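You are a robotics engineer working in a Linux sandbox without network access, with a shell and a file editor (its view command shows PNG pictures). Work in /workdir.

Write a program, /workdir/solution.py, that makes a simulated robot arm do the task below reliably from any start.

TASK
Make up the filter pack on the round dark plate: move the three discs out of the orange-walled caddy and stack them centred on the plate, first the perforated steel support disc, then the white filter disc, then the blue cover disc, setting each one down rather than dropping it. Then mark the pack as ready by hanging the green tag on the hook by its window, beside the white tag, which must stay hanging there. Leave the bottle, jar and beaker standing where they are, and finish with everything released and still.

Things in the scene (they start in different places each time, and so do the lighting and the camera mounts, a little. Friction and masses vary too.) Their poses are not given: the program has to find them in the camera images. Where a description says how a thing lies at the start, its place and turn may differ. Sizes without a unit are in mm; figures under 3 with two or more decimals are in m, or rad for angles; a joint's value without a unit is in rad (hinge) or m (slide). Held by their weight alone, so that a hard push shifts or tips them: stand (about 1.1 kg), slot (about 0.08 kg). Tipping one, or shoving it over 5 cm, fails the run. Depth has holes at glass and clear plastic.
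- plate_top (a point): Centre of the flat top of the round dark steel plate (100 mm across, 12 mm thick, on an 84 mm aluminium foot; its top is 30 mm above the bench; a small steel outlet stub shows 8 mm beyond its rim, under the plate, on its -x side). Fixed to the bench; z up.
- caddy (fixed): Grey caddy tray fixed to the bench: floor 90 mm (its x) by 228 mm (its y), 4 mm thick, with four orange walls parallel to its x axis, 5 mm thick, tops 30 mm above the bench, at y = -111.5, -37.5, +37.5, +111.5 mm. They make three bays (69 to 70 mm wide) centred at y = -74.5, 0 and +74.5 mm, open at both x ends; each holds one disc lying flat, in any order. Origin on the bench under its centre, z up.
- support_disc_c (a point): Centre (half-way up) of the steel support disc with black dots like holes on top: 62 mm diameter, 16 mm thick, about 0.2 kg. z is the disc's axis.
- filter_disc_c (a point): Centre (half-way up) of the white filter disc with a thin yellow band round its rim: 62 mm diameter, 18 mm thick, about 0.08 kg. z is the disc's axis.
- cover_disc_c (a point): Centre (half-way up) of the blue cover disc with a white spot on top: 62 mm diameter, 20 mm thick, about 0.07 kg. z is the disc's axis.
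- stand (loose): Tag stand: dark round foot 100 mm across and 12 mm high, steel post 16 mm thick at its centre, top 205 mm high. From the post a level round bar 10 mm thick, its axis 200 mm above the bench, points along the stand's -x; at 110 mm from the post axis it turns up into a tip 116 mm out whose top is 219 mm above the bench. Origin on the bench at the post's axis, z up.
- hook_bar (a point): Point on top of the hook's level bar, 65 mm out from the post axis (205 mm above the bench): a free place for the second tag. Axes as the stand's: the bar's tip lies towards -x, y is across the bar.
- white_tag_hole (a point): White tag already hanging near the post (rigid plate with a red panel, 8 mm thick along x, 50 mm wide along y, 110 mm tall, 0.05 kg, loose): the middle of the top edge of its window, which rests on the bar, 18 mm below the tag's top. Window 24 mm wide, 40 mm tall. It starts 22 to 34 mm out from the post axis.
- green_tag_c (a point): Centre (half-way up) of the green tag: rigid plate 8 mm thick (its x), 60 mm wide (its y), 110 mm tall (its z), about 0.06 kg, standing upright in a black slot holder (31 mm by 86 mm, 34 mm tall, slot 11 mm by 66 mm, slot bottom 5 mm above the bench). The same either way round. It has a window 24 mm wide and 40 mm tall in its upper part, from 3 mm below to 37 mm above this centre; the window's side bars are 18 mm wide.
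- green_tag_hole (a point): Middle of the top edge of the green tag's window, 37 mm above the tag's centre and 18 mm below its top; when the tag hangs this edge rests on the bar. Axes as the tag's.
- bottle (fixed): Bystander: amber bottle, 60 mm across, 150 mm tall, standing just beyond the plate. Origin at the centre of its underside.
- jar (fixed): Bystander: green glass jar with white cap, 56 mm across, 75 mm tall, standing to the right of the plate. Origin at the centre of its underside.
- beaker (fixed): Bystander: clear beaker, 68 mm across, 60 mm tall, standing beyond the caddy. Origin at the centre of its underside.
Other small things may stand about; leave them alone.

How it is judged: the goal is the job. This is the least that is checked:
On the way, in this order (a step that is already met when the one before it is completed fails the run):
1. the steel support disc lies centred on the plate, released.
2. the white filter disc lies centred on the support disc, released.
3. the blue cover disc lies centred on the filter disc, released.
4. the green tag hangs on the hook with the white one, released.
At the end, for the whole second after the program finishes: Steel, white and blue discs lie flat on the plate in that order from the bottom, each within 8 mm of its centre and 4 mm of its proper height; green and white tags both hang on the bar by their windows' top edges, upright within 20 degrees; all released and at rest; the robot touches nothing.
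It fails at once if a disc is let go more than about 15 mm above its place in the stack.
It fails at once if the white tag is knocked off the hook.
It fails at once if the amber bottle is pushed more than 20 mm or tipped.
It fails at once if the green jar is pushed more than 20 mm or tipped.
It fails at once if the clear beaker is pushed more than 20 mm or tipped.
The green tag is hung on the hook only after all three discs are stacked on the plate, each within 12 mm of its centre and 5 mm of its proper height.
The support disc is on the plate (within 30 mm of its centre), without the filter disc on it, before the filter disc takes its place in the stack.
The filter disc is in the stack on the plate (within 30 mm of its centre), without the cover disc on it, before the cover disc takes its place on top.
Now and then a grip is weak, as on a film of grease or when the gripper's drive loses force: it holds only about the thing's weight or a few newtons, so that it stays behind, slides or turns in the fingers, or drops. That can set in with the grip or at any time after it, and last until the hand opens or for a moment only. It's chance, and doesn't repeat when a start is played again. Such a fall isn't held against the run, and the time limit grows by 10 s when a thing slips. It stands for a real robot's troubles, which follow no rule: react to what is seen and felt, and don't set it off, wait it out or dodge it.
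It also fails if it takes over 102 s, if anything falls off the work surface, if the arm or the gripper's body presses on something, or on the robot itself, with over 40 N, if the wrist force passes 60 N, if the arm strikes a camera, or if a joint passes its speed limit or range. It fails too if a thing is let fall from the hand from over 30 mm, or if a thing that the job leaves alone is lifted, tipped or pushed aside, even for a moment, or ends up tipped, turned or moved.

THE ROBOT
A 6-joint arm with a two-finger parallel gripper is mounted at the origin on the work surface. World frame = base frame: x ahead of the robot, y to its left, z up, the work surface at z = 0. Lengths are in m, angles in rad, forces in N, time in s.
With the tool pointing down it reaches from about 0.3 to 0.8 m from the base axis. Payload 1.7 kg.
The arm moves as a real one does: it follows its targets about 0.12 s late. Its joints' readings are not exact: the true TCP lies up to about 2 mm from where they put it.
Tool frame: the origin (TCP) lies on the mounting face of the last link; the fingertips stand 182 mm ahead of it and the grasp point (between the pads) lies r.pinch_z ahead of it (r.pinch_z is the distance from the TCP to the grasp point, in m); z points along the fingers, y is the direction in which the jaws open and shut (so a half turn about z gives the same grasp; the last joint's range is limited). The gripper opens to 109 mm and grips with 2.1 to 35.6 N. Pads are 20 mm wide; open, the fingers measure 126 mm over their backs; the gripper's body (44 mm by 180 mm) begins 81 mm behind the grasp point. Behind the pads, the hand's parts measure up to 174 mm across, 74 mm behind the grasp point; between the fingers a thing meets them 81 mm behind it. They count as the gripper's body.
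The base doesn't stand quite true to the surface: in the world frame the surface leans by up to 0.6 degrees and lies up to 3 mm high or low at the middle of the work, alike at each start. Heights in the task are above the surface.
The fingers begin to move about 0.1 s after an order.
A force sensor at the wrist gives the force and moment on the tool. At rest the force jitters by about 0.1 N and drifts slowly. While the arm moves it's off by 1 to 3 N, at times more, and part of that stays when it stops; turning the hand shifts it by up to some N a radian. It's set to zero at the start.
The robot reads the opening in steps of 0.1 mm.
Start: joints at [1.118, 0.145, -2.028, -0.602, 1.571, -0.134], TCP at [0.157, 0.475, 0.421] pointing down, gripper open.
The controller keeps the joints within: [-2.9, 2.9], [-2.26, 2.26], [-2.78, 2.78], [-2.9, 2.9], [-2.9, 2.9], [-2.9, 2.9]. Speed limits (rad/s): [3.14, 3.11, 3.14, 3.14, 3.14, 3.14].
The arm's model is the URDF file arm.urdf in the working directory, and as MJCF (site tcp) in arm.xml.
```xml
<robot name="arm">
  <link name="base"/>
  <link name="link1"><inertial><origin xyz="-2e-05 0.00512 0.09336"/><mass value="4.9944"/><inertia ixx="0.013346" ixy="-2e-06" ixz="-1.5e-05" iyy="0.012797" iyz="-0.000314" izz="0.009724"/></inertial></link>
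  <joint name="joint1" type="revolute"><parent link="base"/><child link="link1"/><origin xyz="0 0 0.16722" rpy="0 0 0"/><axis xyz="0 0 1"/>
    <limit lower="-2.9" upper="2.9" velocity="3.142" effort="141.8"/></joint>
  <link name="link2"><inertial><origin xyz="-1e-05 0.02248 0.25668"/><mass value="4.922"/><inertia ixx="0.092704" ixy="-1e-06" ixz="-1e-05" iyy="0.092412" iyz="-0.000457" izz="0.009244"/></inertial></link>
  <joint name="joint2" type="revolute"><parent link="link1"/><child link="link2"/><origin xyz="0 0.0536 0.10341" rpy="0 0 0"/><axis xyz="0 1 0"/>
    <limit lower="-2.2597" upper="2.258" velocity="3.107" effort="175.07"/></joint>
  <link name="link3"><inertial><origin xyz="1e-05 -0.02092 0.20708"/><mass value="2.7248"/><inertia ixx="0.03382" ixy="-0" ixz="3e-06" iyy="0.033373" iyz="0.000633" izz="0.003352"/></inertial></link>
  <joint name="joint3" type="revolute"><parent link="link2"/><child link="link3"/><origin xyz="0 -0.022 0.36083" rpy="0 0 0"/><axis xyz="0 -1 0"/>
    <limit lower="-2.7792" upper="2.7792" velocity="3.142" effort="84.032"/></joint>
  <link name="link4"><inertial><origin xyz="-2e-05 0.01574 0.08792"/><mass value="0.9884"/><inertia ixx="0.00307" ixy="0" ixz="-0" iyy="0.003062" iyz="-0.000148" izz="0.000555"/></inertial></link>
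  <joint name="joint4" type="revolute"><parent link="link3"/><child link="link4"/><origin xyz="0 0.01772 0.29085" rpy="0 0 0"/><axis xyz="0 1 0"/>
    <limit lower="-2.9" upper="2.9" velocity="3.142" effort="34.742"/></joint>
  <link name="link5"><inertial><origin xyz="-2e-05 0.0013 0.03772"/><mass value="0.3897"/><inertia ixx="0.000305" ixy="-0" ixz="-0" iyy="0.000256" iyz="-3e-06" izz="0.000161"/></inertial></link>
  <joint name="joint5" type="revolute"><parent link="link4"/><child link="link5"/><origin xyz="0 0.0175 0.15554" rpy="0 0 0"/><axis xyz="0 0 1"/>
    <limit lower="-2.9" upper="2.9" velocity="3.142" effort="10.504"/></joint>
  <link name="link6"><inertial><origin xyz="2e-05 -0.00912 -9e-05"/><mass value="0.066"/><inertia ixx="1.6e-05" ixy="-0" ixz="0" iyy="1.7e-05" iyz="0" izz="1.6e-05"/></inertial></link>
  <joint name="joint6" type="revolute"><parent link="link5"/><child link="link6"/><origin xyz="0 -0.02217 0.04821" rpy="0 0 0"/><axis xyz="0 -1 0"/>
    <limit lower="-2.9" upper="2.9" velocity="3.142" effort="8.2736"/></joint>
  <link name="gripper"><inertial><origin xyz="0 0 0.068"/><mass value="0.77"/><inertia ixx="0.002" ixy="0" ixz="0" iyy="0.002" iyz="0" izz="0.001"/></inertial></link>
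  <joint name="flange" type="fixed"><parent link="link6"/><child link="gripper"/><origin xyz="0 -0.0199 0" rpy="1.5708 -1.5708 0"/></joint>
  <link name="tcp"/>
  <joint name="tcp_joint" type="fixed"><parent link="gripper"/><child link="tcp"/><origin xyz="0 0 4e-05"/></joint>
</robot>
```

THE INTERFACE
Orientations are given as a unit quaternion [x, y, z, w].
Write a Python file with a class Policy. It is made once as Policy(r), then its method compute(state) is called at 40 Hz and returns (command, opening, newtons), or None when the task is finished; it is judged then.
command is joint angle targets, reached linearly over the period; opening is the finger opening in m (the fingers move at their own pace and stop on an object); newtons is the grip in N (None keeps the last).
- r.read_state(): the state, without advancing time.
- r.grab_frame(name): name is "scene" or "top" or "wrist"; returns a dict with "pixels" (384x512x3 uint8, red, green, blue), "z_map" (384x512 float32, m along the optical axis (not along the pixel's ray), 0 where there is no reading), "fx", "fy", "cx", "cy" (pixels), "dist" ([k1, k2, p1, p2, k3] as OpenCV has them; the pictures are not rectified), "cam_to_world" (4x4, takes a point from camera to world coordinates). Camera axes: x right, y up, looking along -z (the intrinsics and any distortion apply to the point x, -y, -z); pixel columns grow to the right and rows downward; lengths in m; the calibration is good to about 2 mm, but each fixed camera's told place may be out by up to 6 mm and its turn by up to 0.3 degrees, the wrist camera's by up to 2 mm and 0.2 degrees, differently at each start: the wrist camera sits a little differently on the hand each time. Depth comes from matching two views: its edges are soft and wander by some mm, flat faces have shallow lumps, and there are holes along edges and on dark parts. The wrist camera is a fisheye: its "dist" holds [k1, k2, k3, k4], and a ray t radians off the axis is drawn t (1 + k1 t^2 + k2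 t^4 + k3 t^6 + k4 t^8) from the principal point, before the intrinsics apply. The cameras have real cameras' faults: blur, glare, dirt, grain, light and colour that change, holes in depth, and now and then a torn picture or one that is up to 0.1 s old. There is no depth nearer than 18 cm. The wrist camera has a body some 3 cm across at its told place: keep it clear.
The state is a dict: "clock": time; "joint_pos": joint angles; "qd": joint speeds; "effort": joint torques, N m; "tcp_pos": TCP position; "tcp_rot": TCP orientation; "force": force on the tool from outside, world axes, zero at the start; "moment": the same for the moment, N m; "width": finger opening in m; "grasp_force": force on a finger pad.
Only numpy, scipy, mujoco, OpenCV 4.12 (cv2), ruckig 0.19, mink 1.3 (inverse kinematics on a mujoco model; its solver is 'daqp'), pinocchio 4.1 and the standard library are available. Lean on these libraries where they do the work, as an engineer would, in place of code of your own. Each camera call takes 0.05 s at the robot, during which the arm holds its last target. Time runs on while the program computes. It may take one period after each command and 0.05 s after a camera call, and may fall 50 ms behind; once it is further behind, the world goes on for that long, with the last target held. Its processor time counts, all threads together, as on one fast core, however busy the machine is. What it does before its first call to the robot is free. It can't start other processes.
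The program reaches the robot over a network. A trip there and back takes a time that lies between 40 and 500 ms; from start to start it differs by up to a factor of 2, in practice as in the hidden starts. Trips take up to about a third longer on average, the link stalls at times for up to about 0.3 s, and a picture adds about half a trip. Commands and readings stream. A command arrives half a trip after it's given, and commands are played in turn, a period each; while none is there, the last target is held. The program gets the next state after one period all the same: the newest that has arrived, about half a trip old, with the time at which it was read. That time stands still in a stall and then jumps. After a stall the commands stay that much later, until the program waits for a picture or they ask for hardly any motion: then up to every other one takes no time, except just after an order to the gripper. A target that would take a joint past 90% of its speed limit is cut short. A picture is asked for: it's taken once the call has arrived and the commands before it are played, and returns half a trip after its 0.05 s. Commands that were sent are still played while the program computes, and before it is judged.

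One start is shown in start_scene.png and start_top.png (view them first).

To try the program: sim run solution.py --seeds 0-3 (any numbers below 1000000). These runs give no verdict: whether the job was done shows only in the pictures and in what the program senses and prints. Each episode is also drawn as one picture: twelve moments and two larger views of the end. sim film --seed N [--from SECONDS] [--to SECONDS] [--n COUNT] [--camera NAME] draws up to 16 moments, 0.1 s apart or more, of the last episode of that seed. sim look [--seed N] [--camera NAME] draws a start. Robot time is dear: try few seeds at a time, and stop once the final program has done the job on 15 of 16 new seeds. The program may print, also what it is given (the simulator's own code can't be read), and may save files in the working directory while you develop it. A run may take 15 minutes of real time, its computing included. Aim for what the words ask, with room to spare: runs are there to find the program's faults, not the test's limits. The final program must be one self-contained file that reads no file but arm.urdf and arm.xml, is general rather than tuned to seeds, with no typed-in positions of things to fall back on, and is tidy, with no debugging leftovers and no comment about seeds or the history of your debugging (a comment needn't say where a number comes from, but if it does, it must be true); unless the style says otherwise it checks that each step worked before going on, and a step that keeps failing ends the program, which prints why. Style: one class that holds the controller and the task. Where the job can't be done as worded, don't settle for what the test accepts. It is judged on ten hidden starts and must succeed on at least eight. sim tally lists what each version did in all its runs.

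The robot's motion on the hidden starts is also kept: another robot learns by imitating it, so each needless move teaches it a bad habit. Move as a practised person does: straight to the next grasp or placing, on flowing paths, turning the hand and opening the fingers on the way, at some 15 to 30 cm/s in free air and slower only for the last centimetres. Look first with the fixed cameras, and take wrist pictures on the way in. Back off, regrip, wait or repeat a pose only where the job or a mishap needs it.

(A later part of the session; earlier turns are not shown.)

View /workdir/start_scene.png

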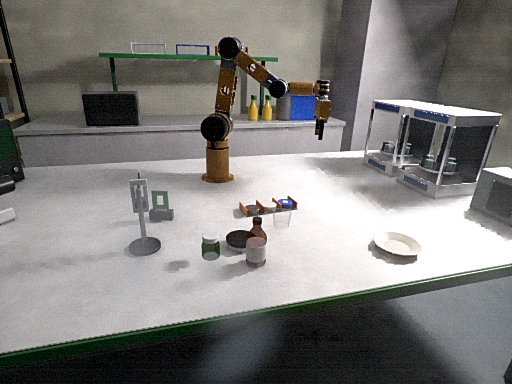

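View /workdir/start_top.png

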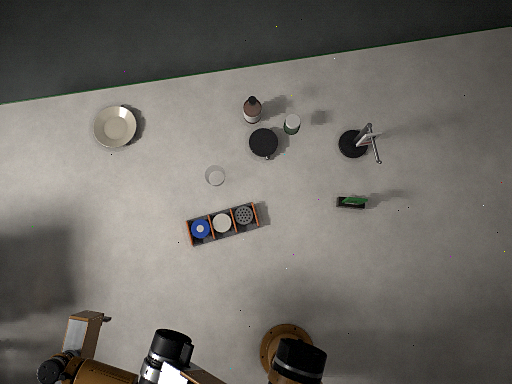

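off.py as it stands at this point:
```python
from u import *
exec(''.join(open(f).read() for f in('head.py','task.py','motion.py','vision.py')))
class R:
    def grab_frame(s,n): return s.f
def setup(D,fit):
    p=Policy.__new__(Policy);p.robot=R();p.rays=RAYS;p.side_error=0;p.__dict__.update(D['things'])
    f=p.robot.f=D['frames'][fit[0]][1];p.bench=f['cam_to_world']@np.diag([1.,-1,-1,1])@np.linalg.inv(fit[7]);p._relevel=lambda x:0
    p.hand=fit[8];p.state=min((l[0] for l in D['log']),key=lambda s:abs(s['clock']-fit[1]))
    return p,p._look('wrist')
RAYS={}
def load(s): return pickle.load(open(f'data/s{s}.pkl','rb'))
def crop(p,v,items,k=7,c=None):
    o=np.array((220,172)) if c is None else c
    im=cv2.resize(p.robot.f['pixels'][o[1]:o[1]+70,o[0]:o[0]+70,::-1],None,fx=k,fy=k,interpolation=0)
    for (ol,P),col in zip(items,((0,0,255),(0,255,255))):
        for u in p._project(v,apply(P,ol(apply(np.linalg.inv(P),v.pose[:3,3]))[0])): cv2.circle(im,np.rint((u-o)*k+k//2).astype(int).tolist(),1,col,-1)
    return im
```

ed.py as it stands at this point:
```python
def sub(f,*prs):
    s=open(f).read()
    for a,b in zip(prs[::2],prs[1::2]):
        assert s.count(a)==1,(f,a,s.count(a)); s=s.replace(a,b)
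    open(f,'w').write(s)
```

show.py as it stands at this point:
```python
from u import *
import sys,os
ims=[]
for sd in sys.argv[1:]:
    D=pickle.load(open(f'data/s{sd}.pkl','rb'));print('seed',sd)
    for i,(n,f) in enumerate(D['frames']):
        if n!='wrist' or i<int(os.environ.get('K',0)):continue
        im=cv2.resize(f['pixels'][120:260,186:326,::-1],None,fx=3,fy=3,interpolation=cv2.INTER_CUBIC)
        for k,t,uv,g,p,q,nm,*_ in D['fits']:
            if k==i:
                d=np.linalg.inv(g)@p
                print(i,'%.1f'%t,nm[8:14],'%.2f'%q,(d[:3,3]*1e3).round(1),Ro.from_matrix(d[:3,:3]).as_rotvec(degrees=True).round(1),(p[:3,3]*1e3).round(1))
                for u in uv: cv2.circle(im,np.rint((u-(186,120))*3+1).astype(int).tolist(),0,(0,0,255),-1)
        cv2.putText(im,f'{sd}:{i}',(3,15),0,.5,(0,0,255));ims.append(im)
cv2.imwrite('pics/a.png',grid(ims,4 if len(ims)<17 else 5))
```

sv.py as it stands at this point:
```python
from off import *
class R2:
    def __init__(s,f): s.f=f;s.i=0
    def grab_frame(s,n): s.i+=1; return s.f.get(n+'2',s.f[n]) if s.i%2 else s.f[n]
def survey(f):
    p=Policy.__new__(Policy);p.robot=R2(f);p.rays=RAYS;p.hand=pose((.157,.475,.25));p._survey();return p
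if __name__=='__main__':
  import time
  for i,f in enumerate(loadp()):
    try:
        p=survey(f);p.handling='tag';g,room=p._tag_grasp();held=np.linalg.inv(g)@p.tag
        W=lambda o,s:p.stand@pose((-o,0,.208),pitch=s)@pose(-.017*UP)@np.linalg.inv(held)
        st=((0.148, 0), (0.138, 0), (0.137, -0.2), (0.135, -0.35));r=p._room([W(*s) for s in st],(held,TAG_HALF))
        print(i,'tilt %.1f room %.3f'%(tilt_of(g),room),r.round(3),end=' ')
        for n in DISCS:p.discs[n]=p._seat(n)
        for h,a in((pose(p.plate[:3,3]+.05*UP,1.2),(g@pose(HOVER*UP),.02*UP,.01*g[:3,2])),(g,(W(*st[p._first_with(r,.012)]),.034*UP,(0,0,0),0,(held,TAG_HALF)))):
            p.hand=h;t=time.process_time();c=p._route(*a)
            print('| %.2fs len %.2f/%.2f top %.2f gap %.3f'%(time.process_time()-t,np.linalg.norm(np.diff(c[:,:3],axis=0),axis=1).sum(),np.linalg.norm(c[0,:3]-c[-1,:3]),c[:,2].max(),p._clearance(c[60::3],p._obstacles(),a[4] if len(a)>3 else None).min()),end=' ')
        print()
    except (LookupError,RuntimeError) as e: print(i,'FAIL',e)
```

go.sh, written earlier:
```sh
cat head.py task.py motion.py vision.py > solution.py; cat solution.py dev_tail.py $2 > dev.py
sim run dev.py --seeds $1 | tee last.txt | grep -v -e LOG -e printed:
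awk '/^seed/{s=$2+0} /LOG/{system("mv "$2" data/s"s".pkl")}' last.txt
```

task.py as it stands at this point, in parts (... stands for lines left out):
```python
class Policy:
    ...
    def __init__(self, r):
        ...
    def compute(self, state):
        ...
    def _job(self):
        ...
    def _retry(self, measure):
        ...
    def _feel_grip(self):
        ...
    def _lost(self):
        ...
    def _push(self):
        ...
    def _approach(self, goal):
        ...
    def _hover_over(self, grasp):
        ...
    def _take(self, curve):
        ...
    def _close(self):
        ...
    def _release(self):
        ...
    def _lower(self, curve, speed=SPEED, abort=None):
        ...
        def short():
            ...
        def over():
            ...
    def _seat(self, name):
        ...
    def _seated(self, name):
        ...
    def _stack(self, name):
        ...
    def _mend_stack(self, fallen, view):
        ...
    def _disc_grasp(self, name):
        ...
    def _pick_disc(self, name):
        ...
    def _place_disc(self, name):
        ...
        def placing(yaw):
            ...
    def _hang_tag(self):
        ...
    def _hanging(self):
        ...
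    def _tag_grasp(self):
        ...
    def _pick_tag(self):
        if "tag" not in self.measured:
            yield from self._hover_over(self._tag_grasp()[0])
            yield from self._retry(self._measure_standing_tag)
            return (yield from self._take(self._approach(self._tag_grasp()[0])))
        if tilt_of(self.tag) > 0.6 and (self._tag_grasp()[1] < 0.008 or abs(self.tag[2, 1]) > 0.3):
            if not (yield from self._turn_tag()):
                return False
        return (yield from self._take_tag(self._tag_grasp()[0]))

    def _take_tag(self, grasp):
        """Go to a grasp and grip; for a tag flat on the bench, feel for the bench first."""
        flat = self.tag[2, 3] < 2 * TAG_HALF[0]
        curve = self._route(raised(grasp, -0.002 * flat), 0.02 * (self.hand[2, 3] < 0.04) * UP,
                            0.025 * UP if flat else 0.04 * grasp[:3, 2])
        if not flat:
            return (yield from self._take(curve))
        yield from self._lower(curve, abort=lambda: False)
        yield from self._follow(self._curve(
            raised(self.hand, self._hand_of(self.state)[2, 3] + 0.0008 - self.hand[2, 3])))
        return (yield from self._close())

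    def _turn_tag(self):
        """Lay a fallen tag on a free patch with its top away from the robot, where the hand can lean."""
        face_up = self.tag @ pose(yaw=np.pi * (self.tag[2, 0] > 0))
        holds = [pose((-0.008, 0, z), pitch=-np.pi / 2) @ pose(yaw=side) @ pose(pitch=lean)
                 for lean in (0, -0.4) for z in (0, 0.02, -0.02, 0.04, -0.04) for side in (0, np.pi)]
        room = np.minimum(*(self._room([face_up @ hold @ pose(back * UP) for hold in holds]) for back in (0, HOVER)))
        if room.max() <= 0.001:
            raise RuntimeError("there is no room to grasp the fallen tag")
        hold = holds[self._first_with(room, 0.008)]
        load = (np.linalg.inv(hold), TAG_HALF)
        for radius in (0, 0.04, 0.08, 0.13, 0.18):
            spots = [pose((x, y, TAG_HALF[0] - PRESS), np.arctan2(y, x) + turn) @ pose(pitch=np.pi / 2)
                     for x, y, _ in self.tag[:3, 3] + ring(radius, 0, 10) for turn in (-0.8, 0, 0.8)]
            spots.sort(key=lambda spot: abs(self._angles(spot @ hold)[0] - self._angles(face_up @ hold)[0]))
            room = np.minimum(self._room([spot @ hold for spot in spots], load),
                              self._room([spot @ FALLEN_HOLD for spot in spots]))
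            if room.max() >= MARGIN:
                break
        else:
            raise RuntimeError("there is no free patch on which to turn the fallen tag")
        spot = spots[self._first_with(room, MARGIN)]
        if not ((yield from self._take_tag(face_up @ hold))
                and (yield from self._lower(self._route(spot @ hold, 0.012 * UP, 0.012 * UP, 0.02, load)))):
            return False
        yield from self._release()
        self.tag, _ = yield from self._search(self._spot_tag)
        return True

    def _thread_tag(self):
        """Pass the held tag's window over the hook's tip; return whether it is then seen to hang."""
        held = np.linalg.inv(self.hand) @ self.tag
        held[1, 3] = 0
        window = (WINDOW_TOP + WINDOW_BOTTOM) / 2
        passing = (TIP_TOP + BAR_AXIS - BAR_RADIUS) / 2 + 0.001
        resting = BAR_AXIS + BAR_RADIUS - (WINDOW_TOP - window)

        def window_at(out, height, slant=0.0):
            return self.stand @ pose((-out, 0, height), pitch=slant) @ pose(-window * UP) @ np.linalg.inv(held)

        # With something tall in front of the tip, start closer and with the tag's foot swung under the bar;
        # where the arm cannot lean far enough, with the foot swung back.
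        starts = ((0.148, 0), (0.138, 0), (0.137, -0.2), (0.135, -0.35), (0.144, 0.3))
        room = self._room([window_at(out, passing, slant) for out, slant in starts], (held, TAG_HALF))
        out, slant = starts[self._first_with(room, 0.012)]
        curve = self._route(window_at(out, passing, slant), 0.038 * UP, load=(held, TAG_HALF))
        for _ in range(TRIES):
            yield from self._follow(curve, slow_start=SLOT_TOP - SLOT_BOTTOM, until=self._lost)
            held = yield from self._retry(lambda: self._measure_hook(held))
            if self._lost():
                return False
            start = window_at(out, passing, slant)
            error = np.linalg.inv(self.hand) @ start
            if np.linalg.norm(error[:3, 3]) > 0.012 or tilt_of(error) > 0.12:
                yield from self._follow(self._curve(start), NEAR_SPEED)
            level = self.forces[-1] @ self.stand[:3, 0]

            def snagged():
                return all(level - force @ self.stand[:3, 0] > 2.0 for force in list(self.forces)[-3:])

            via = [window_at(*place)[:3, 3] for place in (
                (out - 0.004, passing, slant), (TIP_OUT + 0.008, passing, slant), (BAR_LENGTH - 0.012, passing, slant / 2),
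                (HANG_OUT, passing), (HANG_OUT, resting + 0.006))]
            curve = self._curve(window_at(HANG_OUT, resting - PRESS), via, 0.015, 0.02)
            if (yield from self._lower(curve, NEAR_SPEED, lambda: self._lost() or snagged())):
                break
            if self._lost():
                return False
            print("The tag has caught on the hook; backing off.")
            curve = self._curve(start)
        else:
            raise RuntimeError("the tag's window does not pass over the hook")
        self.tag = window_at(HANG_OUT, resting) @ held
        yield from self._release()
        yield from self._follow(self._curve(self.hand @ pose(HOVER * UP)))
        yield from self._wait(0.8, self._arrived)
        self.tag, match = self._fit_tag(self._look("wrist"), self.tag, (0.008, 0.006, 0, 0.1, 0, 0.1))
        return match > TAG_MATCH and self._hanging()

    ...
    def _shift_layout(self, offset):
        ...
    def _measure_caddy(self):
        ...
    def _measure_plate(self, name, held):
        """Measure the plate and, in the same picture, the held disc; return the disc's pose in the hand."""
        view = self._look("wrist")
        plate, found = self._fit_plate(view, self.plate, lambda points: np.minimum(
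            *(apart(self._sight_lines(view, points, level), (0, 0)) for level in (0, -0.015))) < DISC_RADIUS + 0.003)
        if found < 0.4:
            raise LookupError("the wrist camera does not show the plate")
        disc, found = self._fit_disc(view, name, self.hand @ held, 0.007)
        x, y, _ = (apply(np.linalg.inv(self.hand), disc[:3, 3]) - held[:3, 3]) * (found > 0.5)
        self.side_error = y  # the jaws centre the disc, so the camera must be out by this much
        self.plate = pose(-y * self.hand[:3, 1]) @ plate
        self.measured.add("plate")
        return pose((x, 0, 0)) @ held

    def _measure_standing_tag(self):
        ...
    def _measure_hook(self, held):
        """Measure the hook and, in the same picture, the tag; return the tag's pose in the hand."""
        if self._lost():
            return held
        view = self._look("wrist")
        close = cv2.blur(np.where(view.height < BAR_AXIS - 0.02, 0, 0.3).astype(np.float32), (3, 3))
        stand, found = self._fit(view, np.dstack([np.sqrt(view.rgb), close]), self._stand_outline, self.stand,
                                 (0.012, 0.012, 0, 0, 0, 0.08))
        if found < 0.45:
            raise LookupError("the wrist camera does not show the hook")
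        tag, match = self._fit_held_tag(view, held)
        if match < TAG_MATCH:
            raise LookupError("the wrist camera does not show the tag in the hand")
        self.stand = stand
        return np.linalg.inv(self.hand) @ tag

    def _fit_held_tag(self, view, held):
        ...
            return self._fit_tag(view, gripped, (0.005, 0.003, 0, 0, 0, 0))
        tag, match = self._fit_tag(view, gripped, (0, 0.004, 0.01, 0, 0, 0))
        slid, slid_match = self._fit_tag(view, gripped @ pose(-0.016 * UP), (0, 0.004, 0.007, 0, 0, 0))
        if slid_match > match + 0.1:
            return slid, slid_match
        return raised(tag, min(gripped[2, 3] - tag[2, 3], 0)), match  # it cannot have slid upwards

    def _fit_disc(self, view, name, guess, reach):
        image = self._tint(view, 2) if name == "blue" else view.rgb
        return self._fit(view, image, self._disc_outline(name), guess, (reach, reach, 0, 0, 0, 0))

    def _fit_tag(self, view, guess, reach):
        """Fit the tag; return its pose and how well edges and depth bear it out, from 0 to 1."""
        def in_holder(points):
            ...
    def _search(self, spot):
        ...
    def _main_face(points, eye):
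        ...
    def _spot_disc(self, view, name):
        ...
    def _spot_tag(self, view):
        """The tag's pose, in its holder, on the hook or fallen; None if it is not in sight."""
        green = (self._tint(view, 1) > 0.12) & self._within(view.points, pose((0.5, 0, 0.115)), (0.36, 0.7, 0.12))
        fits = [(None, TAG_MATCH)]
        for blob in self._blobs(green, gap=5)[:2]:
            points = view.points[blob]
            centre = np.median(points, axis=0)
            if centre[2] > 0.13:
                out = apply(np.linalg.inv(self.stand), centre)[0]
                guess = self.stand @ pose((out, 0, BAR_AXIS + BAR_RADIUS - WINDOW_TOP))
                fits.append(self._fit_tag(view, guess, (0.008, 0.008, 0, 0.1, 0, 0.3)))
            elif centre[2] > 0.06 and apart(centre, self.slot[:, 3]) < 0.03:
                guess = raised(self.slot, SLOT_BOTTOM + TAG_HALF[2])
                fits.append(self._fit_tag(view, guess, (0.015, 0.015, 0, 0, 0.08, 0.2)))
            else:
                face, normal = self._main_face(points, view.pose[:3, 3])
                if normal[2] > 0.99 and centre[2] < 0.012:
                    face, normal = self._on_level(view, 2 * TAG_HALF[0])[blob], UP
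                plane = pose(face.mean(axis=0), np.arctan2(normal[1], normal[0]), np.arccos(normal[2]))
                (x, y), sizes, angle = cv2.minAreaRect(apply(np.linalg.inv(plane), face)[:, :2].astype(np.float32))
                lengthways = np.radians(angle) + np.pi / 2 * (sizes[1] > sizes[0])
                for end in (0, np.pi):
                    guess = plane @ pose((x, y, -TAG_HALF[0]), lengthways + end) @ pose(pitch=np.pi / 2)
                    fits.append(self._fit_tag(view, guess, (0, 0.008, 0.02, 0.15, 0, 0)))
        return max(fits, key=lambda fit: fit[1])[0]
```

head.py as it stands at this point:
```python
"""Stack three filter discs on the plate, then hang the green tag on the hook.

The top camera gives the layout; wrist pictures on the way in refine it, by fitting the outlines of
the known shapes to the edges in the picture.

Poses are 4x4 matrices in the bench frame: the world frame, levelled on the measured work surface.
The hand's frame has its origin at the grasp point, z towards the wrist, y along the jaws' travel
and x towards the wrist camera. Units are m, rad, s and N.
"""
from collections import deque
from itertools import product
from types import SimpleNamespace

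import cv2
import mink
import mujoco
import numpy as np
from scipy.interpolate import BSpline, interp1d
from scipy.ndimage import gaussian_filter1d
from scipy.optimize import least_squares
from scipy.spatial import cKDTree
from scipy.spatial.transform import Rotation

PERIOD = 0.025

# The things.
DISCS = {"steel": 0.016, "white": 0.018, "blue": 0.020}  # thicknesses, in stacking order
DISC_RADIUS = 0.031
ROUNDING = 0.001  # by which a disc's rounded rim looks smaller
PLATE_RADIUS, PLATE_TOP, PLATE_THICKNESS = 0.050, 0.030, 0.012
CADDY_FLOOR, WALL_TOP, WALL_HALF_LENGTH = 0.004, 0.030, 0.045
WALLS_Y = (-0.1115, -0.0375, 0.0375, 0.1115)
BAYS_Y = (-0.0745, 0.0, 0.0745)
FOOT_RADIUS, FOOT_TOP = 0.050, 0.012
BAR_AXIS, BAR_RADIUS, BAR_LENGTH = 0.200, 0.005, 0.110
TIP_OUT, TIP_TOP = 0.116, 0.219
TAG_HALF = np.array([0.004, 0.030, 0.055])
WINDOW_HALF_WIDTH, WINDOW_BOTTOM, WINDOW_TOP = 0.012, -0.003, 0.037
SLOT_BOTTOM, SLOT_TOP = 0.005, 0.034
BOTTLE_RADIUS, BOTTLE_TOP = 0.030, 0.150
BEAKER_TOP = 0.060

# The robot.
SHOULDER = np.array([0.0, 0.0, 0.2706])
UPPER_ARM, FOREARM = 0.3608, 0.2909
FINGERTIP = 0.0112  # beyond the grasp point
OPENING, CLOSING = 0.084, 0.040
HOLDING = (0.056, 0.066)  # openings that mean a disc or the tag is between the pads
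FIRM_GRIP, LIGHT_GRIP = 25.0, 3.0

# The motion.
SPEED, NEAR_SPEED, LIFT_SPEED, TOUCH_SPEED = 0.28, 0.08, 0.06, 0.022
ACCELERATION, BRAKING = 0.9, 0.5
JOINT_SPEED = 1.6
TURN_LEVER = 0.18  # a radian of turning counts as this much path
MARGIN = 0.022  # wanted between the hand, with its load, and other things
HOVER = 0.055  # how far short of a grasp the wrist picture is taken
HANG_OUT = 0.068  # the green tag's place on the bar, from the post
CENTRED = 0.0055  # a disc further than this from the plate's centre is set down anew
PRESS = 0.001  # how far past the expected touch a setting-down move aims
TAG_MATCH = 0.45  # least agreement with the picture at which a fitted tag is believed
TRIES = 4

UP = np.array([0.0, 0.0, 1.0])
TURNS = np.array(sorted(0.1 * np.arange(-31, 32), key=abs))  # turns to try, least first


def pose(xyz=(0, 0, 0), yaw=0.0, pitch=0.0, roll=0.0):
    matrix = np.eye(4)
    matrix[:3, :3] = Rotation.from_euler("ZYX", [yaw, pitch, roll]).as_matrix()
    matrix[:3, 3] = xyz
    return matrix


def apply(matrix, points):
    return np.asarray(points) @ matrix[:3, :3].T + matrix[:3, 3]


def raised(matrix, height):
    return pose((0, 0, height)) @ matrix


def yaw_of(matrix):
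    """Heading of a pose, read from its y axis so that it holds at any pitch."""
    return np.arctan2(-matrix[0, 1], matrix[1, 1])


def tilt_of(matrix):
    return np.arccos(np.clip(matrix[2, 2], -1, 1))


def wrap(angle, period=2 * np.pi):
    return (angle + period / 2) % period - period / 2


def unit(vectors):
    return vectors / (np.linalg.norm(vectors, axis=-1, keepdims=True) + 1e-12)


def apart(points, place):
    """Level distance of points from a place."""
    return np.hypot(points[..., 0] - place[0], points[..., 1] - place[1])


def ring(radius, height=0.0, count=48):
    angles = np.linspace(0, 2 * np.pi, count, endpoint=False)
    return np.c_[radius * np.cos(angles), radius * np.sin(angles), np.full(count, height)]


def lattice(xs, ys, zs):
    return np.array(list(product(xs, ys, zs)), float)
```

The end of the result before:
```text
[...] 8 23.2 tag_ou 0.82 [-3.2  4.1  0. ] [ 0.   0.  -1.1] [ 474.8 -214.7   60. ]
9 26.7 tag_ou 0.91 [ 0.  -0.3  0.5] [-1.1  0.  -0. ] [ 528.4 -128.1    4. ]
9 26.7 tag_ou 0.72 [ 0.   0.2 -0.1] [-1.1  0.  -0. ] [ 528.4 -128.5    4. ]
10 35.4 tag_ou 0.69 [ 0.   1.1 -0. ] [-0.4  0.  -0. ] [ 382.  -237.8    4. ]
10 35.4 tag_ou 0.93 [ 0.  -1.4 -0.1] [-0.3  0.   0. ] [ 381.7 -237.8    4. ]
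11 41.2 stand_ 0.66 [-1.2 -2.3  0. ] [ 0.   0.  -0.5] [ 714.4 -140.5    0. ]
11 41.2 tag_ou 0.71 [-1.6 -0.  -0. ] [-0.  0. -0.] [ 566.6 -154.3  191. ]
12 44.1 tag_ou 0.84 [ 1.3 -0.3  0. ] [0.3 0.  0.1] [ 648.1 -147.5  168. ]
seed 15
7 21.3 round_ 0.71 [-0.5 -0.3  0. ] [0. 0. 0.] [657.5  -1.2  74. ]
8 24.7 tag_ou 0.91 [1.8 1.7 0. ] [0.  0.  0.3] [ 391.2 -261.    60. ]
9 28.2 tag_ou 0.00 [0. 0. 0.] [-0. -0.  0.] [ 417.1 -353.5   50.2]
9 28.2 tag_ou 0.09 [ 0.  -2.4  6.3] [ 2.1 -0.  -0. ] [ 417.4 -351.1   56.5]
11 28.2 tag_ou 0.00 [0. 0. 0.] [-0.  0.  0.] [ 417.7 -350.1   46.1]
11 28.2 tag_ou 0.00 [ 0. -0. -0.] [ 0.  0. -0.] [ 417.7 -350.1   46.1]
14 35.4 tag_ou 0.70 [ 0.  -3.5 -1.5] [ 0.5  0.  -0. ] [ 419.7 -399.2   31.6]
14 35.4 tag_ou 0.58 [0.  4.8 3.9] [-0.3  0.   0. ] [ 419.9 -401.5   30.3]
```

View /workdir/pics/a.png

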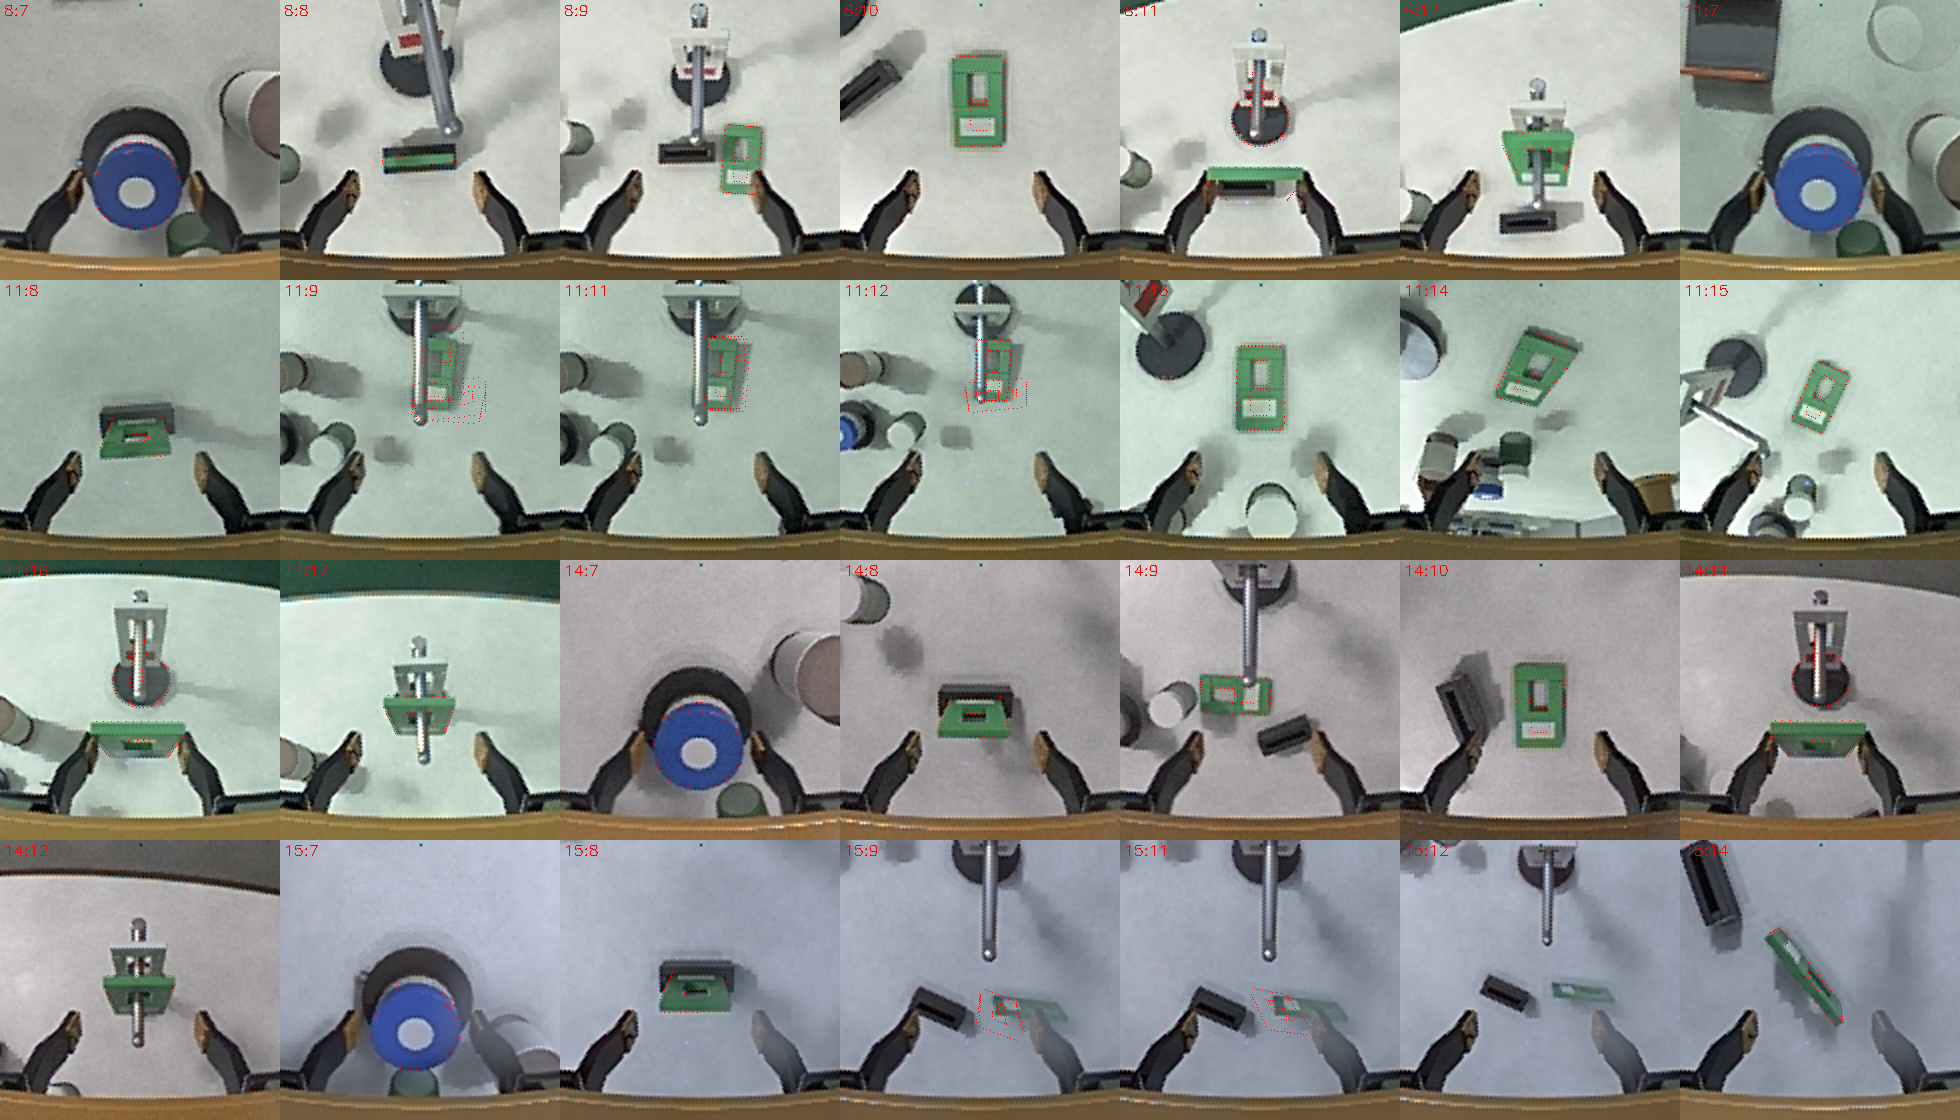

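```bash
cd /workdir; cat > pk.py <<'E'
from off import *
import sys
for s in sys.argv[1:]:
    L=load(s)['log'];F=np.array([np.linalg.norm(l[0]['force']) for l in L]);print('seed',s)
    m=np.convolve(F>14,np.ones(13),'same')>0
    for i in np.flatnonzero(m)[::3]:
        st,c,h,o,g,t=L[i];print(' %.2f'%st['clock'],(c[:3,3]*1e3).round(1),Policy._angles(c).round(2),'e',((h-c)[:3,3]*1e3).round(1),st['force'].round(0),'w%.1f'%(st['width']*1e3),o)
E
python pk.py 8 11 14
```

```text
seed 8
 27.91 [ 385.6 -345.9   10. ] [-0.35  0.    0.  ] e [-0.9 -0.8  3.2] [0. 1. 0.] w84.0 0.084
 27.98 [ 385.6 -345.9   10. ] [-0.35  0.    0.  ] e [-0.3 -0.7  2.4] [-0.  1.  0.] w84.0 0.084
 28.06 [ 385.6 -345.9   10.1] [-0.35  0.    0.  ] e [-0.1 -0.5  1.2] [-8.  9. 15.] w84.0 0.084
 28.12 [ 385.6 -345.9   11. ] [-0.35  0.    0.  ] e [-0.1 -0.6  0.2] [-16.  12.  23.] w84.0 0.084
 28.21 [ 385.6 -345.9   11.9] [-0.35  0.    0.  ] e [-0.  -0.6 -0.7] [-16.  12.  24.] w84.0 0.084
 28.28 [ 385.6 -345.9   12. ] [-0.35  0.    0.  ] e [-0.1 -0.6 -0.8] [-16.  12.  24.] w84.0 0.084
 28.35 [ 385.6 -345.9   12. ] [-0.35  0.    0.  ] e [-0.1 -0.6 -0.8] [-16.  12.  24.] w84.0 0.04
 28.43 [ 385.6 -345.9   12. ] [-0.35  0.    0.  ] e [-0.1 -0.6 -0.8] [-14.  10.  17.] w84.0 0.04
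 28.51 [ 385.6 -345.9   12. ] [-0.35  0.    0.  ] e [ 0.2 -0.6 -0.8] [1. 4. 3.] w82.9 0.04
 28.57 [ 385.6 -345.9   12. ] [-0.35  0.    0.  ] e [ 0.3 -0.4 -0.8] [1. 4. 3.] w75.5 0.04
 30.15 [ 315.6 -330.7   11. ] [-0.81  0.    0.  ] e [0.1 1.2 3. ] [ 0.  2. -1.] w59.7 0.04
 30.23 [ 315.6 -330.7   11. ] [-0.81  0.    0.  ] e [-0.2  1.1  1.1] [-0.  1. -1.] w59.7 0.04
 30.31 [ 315.6 -330.7   11. ] [-0.81  0.    0.  ] e [-0.2  0.7  0.5] [-4.  9. 13.] w59.7 0.084
 30.38 [ 315.6 -330.7   11. ] [-0.81  0.    0.  ] e [-0.   0.6  0.5] [-2.  5.  6.] w59.7 0.084
 30.46 [ 315.6 -330.7   11. ] [-0.81  0.    0.  ] e [-0.1  0.6  0.5] [-2.  5.  6.] w59.7 0.084
 30.58 [ 315.6 -330.7   11.3] [-0.81  0.    0.  ] e [0.1 0.2 0.3] [0. 1. 0.] w70.6 0.084
 30.66 [ 315.6 -330.7   14.1] [-0.81  0.    0.  ] e [ 0.2 -0.  -2.6] [-0.  1.  1.] w80.3 0.084
 30.73 [ 315.6 -330.7   21.7] [-0.81  0.    0.  ] e [  0.2  -0.2 -10.2] [-0.  0. -0.] w83.3 0.084
 30.80 [ 315.6 -330.7   34.3] [-0.81  0.    0.  ] e [  0.2  -0.2 -22.8] [ 0.  1. -0.] w83.8 0.084
seed 11
 30.39 [ 546.3 -136.3   13.6] [-1.1 -0.4  0. ] e [-0.1  0.3  8.7] [ 0.  1. -1.] w59.5 0.04
 30.47 [ 546.3 -136.3   12. ] [-1.1 -0.4  0. ] e [-1.4  0.4  4.2] [-1.  1. -1.] w59.5 0.04
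 30.54 [ 546.3 -136.3   11.6] [-1.1 -0.4  0. ] e [-1.1  0.2  3. ] [-11.   7.  13.] w59.5 0.084
 30.62 [ 546.3 -136.3   11.6] [-1.1 -0.4  0. ] e [-0.9  0.1  2.8] [-21.  12.  25.] w59.5 0.084
 30.69 [ 546.3 -136.3   11.6] [-1.1 -0.4  0. ] e [-0.8  0.1  2.8] [-26.  13.  33.] w59.5 0.084
 30.77 [ 546.3 -136.3   11.6] [-1.1 -0.4  0. ] e [-0.   0.2  3. ] [-3.  7. 15.] w62.9 0.084
 30.84 [ 546.3 -136.2   11.9] [-1.1 -0.4  0. ] e [ 1.7 -0.1  3.1] [4. 3. 5.] w72.8 0.084
 30.92 [ 545.8 -135.2   14.5] [-1.1 -0.4  0. ] e [ 2.6 -1.2  0.5] [5. 4. 8.] w81.3 0.084
seed 14
 29.24 [ 527.  -108.2   10.1] [1.64 0.   0.  ] e [-0.6  1.5  3.5] [ 0. -0.  0.] w84.0 0.084
 29.32 [ 527.  -108.2   10. ] [1.64 0.   0.  ] e [0.  0.8 2.5] [ 0. -0.  0.] w84.0 0.084
 29.39 [ 527.  -108.2   10.3] [1.64 0.   0.  ] e [0.2 0.6 1.4] [-17.   7.  23.] w84.0 0.084
 29.47 [ 527.  -108.2   11.7] [1.64 0.   0.  ] e [ 0.2  0.5 -0. ] [-27.  11.  35.] w84.0 0.084
 29.54 [ 527.  -108.2   12.4] [1.64 0.   0.  ] e [ 0.3  0.5 -0.8] [-27.  11.  35.] w84.0 0.084
 29.62 [ 527.  -108.2   12.5] [1.64 0.   0.  ] e [ 0.2  0.5 -0.9] [-26.  11.  35.] w84.0 0.04
 29.70 [ 527.  -108.2   12.5] [1.64 0.   0.  ] e [ 0.3  0.5 -0.8] [-14.   7.  16.] w84.1 0.04
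 29.77 [ 527.  -108.2   12.5] [1.64 0.   0.  ] e [ 0.4  0.4 -0.7] [-5.  3.  7.] w84.0 0.04
 29.85 [ 527.  -108.2   12.5] [1.64 0.   0.  ] e [ 0.4  0.2 -0.7] [-3. -0.  5.] w80.7 0.04
 29.92 [ 527.  -108.2   12.5] [1.64 0.   0.  ] e [ 0.2  0.  -0.8] [-9. -0.  9.] w72.0 0.04
 30.27 [ 527.  -108.2   12.8] [1.64 0.   0.  ] e [ 0.3  0.  -1. ] [ 1. -0.  0.] w59.7 0.04
```

```bash
cd /workdir; python - <<'E'
from ed import sub
s=open('task.py').read()
a=s.index("        curve = self._route(raised(grasp, -0.002 * flat)");b=s.index("    def _turn_tag")
s=s[:a]+'''        curve = self._route(raised(grasp, CREEP * flat), enter=0.025 * UP if flat else 0.04 * grasp[:3, 2])
        if not flat:
            return (yield from self._take(curve))
        yield from self._follow(curve, slow_end=(0.004, TOUCH_SPEED))
        yield from self._feel_bench()
        return (yield from self._close())

    def _feel_bench(self):
        """Creep down until the bench is felt, then rise just off it."""
        def felt():
            return self._push()[2] > 1.5

        if (yield from self._follow(self._curve(raised(self.hand, -2 * CREEP)), CREEP_SPEED, until=felt)):
            yield from self._wait(0.3, felt)
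        rise = self._hand_of(self.state)[2, 3] + 0.0012 - self.hand[2, 3]
        yield from self._follow(self._curve(raised(self.hand, rise)))

    def _topple_tag(self):
        """Push over a tag that has come to stand on the wrong edge, with the inside of a finger."""
        top = self._tag_points()[:, 2].max()
        facing = np.arctan2(self.tag[1, 0], self.tag[0, 0])
        astride = [pose((*self.tag[:2, 3], top), facing + side) for side in (-np.pi / 2, np.pi / 2)]
        hand = astride[self._first_with(self._room(astride))]
        pushed = [hand @ pose((0, side * (OPENING / 2 + 0.018), 0)) for side in (-1, 1)]
        yield from self._follow(self._route(hand, enter=0.025 * UP))
        freer = np.argmax(self._room([raised(end, 0.015 - top) for end in pushed]))
        yield from self._follow(self._curve(pushed[freer]), NEAR_SPEED)
        self.tag, _ = yield from self._search(self._spot_tag)

'''+s[b:]
open('task.py','w').write(s)
sub('task.py','''        if not ((yield from self._take_tag(face_up @ hold))
                and (yield from self._lower(self._route(spot @ hold, 0.012 * UP, 0.012 * UP, 0.02, load)))):
            return False
''','''        if not (yield from self._take_tag(face_up @ hold)):
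            return False
        curve = self._route(raised(spot @ hold, CREEP), 0.012 * UP, 0.012 * UP, 0.02, load)
        if not (yield from self._follow(curve, slow_end=(0.006, TOUCH_SPEED), until=self._lost)):
            return False
        yield from self._feel_bench()
''',"TAG_HALF[0] - PRESS), np","TAG_HALF[0]), np","pose((-0.008, 0, z), pitch=-np.pi / 2)","pose((-0.008 + 0.007 * lean, 0, z), pitch=-np.pi / 2)",
"""        if tilt_of(self.tag) > 0.6 and (self""","""        if tilt_of(self.tag) > 1.2 and abs(self.tag[2, 0]) < 0.3:
            yield from self._topple_tag()
        if tilt_of(self.tag) > 0.6 and (self""",
"self._blobs(green, gap=5)[:2]","self._blobs(green, gap=11)[:2]",
"if normal[2] > 0.99 and centre[2] < 0.012:","if np.percentile(points[:, 2], 85) < 0.013:",
"""                (x, y), sizes, angle""","""                (x, y), sizes, angle""",
"""                lengthways = np""","""                if max(sizes) < 0.085:  # too much of it is hidden
                    continue
                lengthways = np""")
sub('head.py',"TAG_MATCH =","CREEP, CREEP_SPEED = 0.0045, 0.004  # for feeling the bench with the fingertips\nTAG_MATCH =")
E
bash go.sh 11,16 injD.py; bash go.sh 15,17 injE.py;  K=7 python show.py 11 16 15 17 >/dev/null; python pk.py 11 16 15 17
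```

View /workdir/pics/a.png

```text
seed 11: ran (52.68 s, 0.79 s of it while the program computed)
  peaks (forces smoothed over 0.04 s; joint_speed as a share of its limit): {'wrist_N': 7.42, 'joint_speed': 0.52}
    inject tag 23.9333
    The green tag is not where it should be; looking for it.
    Done: the discs are stacked and the green tag hangs on the hook.
seed 16: ran (28.96 s, 0.22 s of it while the program computed)
  peaks (forces smoothed over 0.04 s; joint_speed as a share of its limit): {'wrist_N': 8.8, 'joint_speed': 0.42}
    inject tag 26.35
    The green tag is not where it should be; looking for it.
    Stopped: there is no room to grasp the fallen tag
seed 11 drawn, picture: /workdir/pics/film_48_11.png
seed 16 drawn, picture: /workdir/pics/film_48_16.png
2 run
seed 15: ran (53.5 s, 0.18 s of it while the program computed)
  peaks (forces smoothed over 0.04 s; joint_speed as a share of its limit): {'wrist_N': 17.17, 'joint_speed': 0.51}
    inject tag 26.8833
    The green tag is not where it should be; looking for it.
    Done: the discs are stacked and the green tag hangs on the hook.
seed 17: ran (43.32 s, 0.13 s of it while the program computed)
  peaks (forces smoothed over 0.04 s; joint_speed as a share of its limit): {'wrist_N': 8.69, 'joint_speed': 0.47}
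    inject tag 26.025
    The green tag is not where it should be; looking for it.
    Done: the discs are stacked and the green tag hangs on the hook.
seed 15 drawn, picture: /workdir/pics/film_50_15.png
seed 17 drawn, picture: /workdir/pics/film_50_17.png
2 run
seed 11
seed 16
seed 15
 35.53 [ 440.2 -418.7    9.9] [-1.56  0.    0.  ] e [-0.  -0.   0.9] [-0. -0.  0.] w84.0 0.084
 35.61 [ 440.2 -418.7   10.2] [-1.56  0.    0.  ] e [ 0.  -0.1  0.6] [-5.  5.  8.] w84.0 0.084
 35.68 [ 440.2 -418.7   11.4] [-1.56  0.    0.  ] e [ 0.  -0.1 -0.7] [-8.  7. 11.] w83.9 0.084
 35.76 [ 440.2 -418.7   11.9] [-1.56  0.    0.  ] e [ 0.1 -0.1 -1.2] [-9.  9. 12.] w83.9 0.084
 35.83 [ 440.2 -418.7   11.9] [-1.56  0.    0.  ] e [ 0.  -0.1 -1.2] [-9.  8. 12.] w83.9 0.04
 35.91 [ 440.2 -418.7   11.9] [-1.56  0.    0.  ] e [ 0.1 -0.1 -1.2] [-9.  9. 12.] w83.9 0.04
 35.98 [ 440.2 -418.7   11.9] [-1.56  0.    0.  ] e [ 0.1 -0.1 -1.2] [-9.  9. 12.] w83.9 0.04
 36.06 [ 440.2 -418.7   11.9] [-1.56  0.    0.  ] e [ 0.2 -0.2 -1.2] [2. 0. 2.] w82.2 0.04
 36.13 [ 440.2 -418.7   11.9] [-1.56  0.    0.  ] e [ 0.2 -0.1 -1.2] [ 1. -0.  1.] w73.1 0.04
 39.61 [ 440.2 -418.7   12. ] [-1.56  0.    0.  ] e [ 0.4 -0.4 -1.2] [-1.  1.  3.] w59.7 0.084
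 39.68 [ 440.2 -418.7   12. ] [-1.56  0.    0.  ] e [ 0.4 -0.4 -1.3] [-1.  0.  4.] w59.7 0.084
 39.76 [ 440.2 -418.7   12. ] [-1.56  0.    0.  ] e [ 0.3 -0.6 -1.2] [ 0. -0.  1.] w64.0 0.084
 39.83 [ 440.2 -418.7   12.8] [-1.56  0.    0.  ] e [ 0.2 -0.6 -1.9] [-0. -0.  0.] w74.2 0.084
seed 17
```

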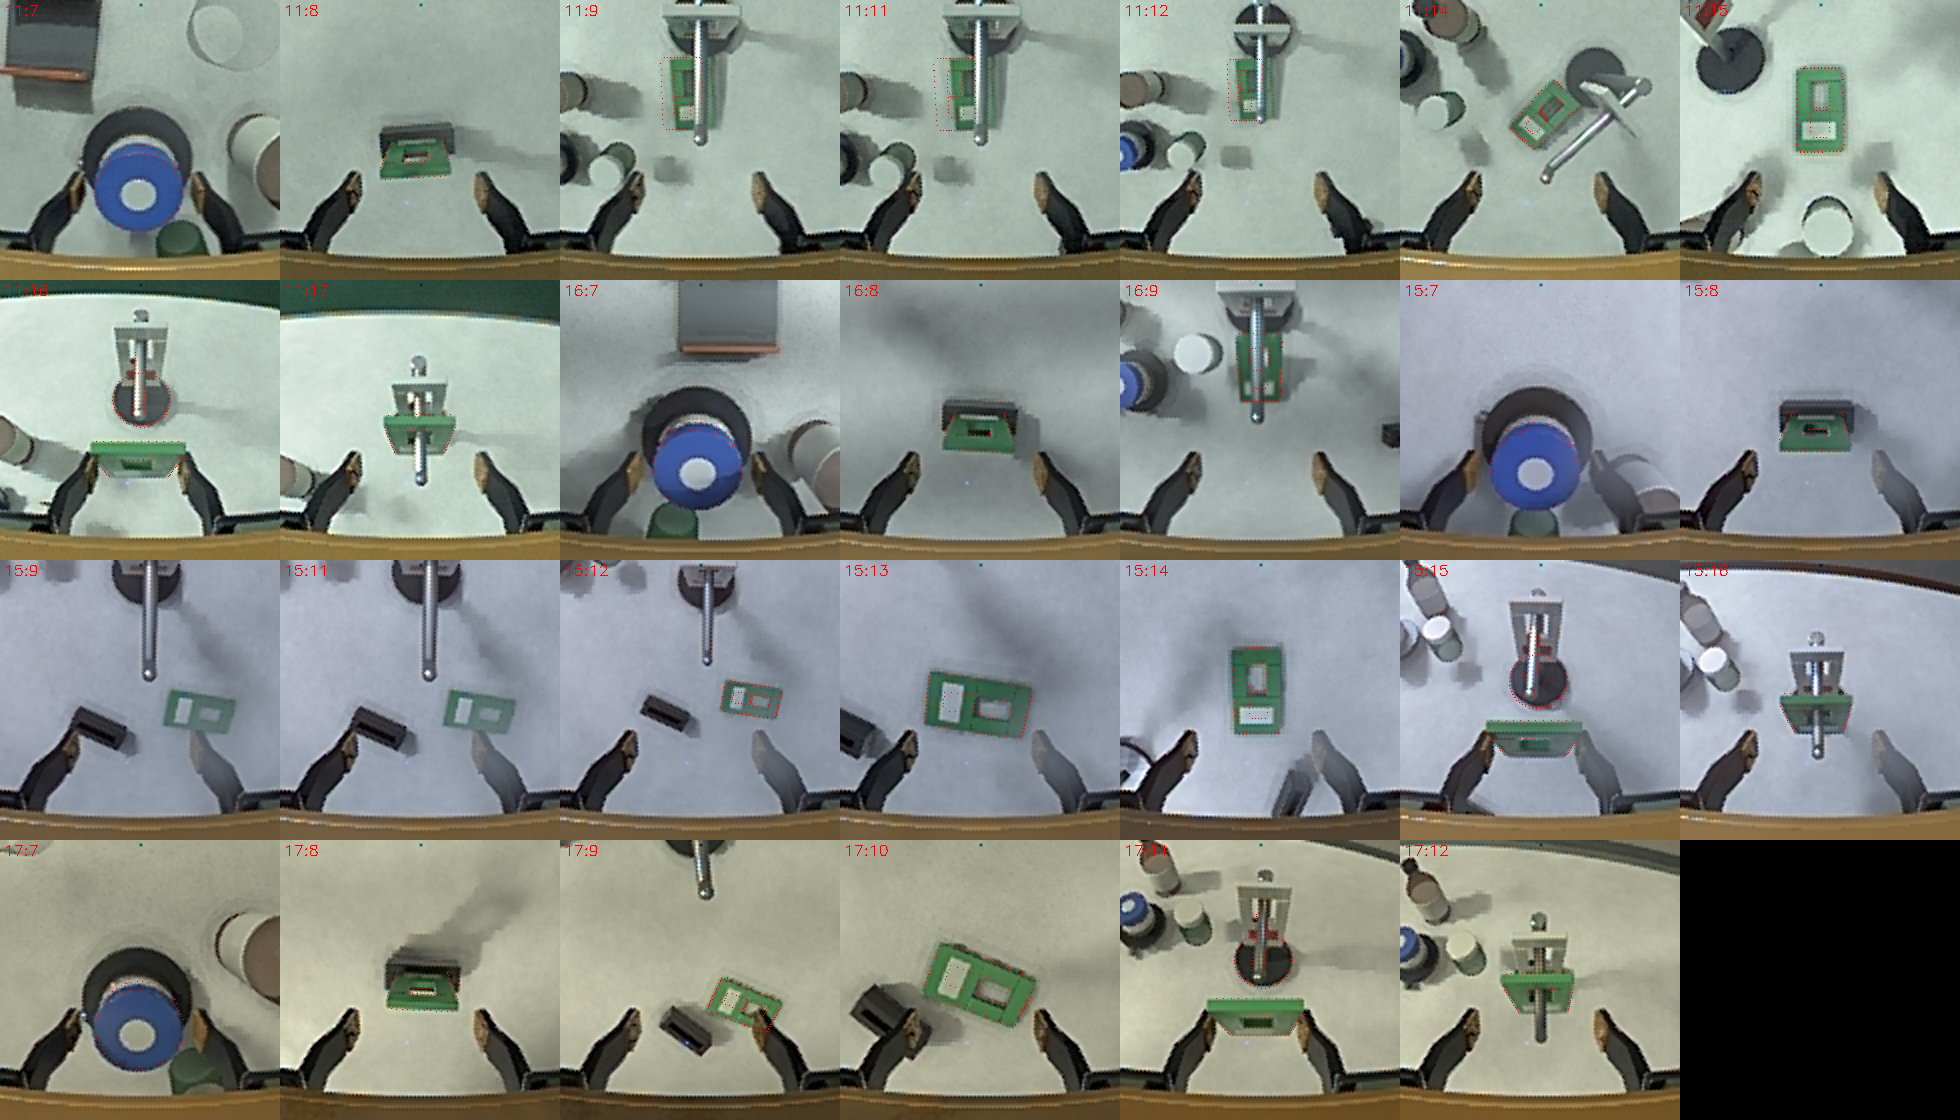

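```bash
cd /workdir; python - <<'E'
from ed import sub
sub('task.py',"for lean in (0, -0.4) for z in (0, 0.02, -0.02, 0.04, -0.04)","for lean in (0, -0.4, -0.7) for z in (0, 0.022, -0.022, 0.044, -0.044)",
"(self._tint(view, 1) > 0.12) &","(self._tint(view, 1) > 0.08) &","(0, 0.008, 0.02, 0.15, 0, 0)","(0, 0.016, 0.016, 0.15, 0, 0)",
"""        self.tag, match = self._fit_tag(self._look("wrist"), self.tag, (0.008""","""        view = self._look("wrist")
        if not self._white_tag_hangs(view):
            raise RuntimeError("the white tag is no longer on the hook")
        self.tag, match = self._fit_tag(view, self.tag, (0.008""",
"    def _fit_disc(",'''    def _white_tag_hangs(self, view):
        """Whether something beside the bar, near the post, blocks the view of the bench."""
        beside = apply(self.stand, lattice(np.linspace(-0.04, -0.012, 15), [-0.018, 0.018], [BAR_AXIS + 0.015]))
        heights = self._sample(view.height, self._project(view, beside)[None])
        return np.mean(heights < 0.1) < 0.85

    def _fit_disc(''')
E
cat > t3.py <<'E'
from sv import *
import copy,collections
D=load(16);p,v=setup(D,D['fits'][-1]);p.handling='tag'
def tk(g): print('grasp tilt',tilt_of(g),p._room([g]));p._route(g,enter=.025*UP);yield
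p._take_tag=tk
try: next(p._turn_tag())
except RuntimeError as e: print(e)
rng=np.random.default_rng(1)
def smudge(f,c,a,r):
    f=dict(f);im=f['pixels'].astype('f4');y,x=np.mgrid[:384,:512];w=a*np.exp(-((x-c[0])**2+(y-c[1])**2)/2/r**2)[...,None]
    f['pixels']=(im*(1-w)+w*.75*np.median(im[100:250,150:350],(0,1))+w*rng.normal(0,2,im.shape)).clip(0,255).astype('u1');return f
C=collections.Counter()
for i,f in enumerate(loadp()[12:]):
    p=survey(f);v=p._look('top')
    for n in('caddy','plate','stand','tag'):
        c=p._project(v,getattr(p,n)[None,:3,3])[0];g={k:smudge(f[k],c,.8,35) for k in('top','top2')}
        try:
            q=survey(g);e=max([abs(getattr(p,k)-getattr(q,k))[:3,3].max() for k in('caddy','plate','stand','tag')]+[abs(p.discs[k]-q.discs[k])[:3,3].max() for k in DISCS]);C['top',n,'ok' if e<.006 else 'WRONG']+=1
        except LookupError as e: C['top',n,str(e)]+=1
for s in(2,3,4,5,6,7,12,13,24,14,17):
    D=load(s);seen=set()
    for f in D['fits']:
        k='caddy' if 'measure' in f[6] else 'hook' if 'stand' in f[6] else 'plate' if abs(f[3][2,3]-.03)<1e-4 else 'slot' if 'tag' in f[6] and abs(f[3][2,3]-.06)<1e-4 else 0
        if not k or k in seen: continue
        seen.add(k);ref=None
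        for c in(None,(256,185),(256,215),(235,200)):
            p,v=setup(D,f);p.measured=set()
            if k=='caddy':
                h=p.hand;w=p.robot.f;p.robot.f=D['frames'][0][1];p.hand=pose((.157,.475,.25));p._survey();p.hand=h;p.robot.f=w
            if c:p.robot.f=smudge(p.robot.f,c,.8,25)
            try:
                if k=='caddy': p._measure_caddy();r=p.discs['steel'][:3,3]
                if k=='plate': p.plate=f[3];h=p._measure_plate('steel',pose((0,0,-.0072)));r=np.r_[p.plate[:3,3],h[:3,3]]
                if k=='slot': p.tag=f[3];p._measure_standing_tag();r=p.tag[:3,3]
                if k=='hook': p.stand=f[3];h=p._measure_hook(np.linalg.inv(p.hand)@[x for x in D['fits'] if x[0]==f[0]][1][3]);r=np.r_[apply(p.stand,(-.11,0,0)),h[:3,3]]
                ref=r if ref is None else ref;e=abs(r-ref).max();C['wrist',k,'ok' if e<.003 else 'WRONG %.3f'%e]+=1
            except LookupError as e: C['wrist',k,str(e)]+=1
    p,v=setup(D,D['fits'][-1]);a=p._white_tag_hangs(v);p.stand=p.stand@pose((.06,0,0));C['white',bool(a),bool(p._white_tag_hangs(v))]+=1
for k in sorted(C,key=str):print(k,C[k])
E
OPENBLAS_NUM_THREADS=1 python t3.py
```

```text
there is no room to grasp the fallen tag
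('top', 'caddy', "the caddy's walls are not in sight") 2
('top', 'caddy', 'ok') 6
('top', 'caddy', 'the blue disc is not in sight') 8
('top', 'plate', 'ok') 16
('top', 'stand', 'ok') 16
('top', 'tag', 'ok') 16
('white', True, False) 11
('wrist', 'caddy', 'ok') 44
('wrist', 'hook', 'ok') 41
('wrist', 'hook', 'the wrist camera does not show the tag in the hand') 3
('wrist', 'plate', 'ok') 44
('wrist', 'slot', 'ok') 44
```

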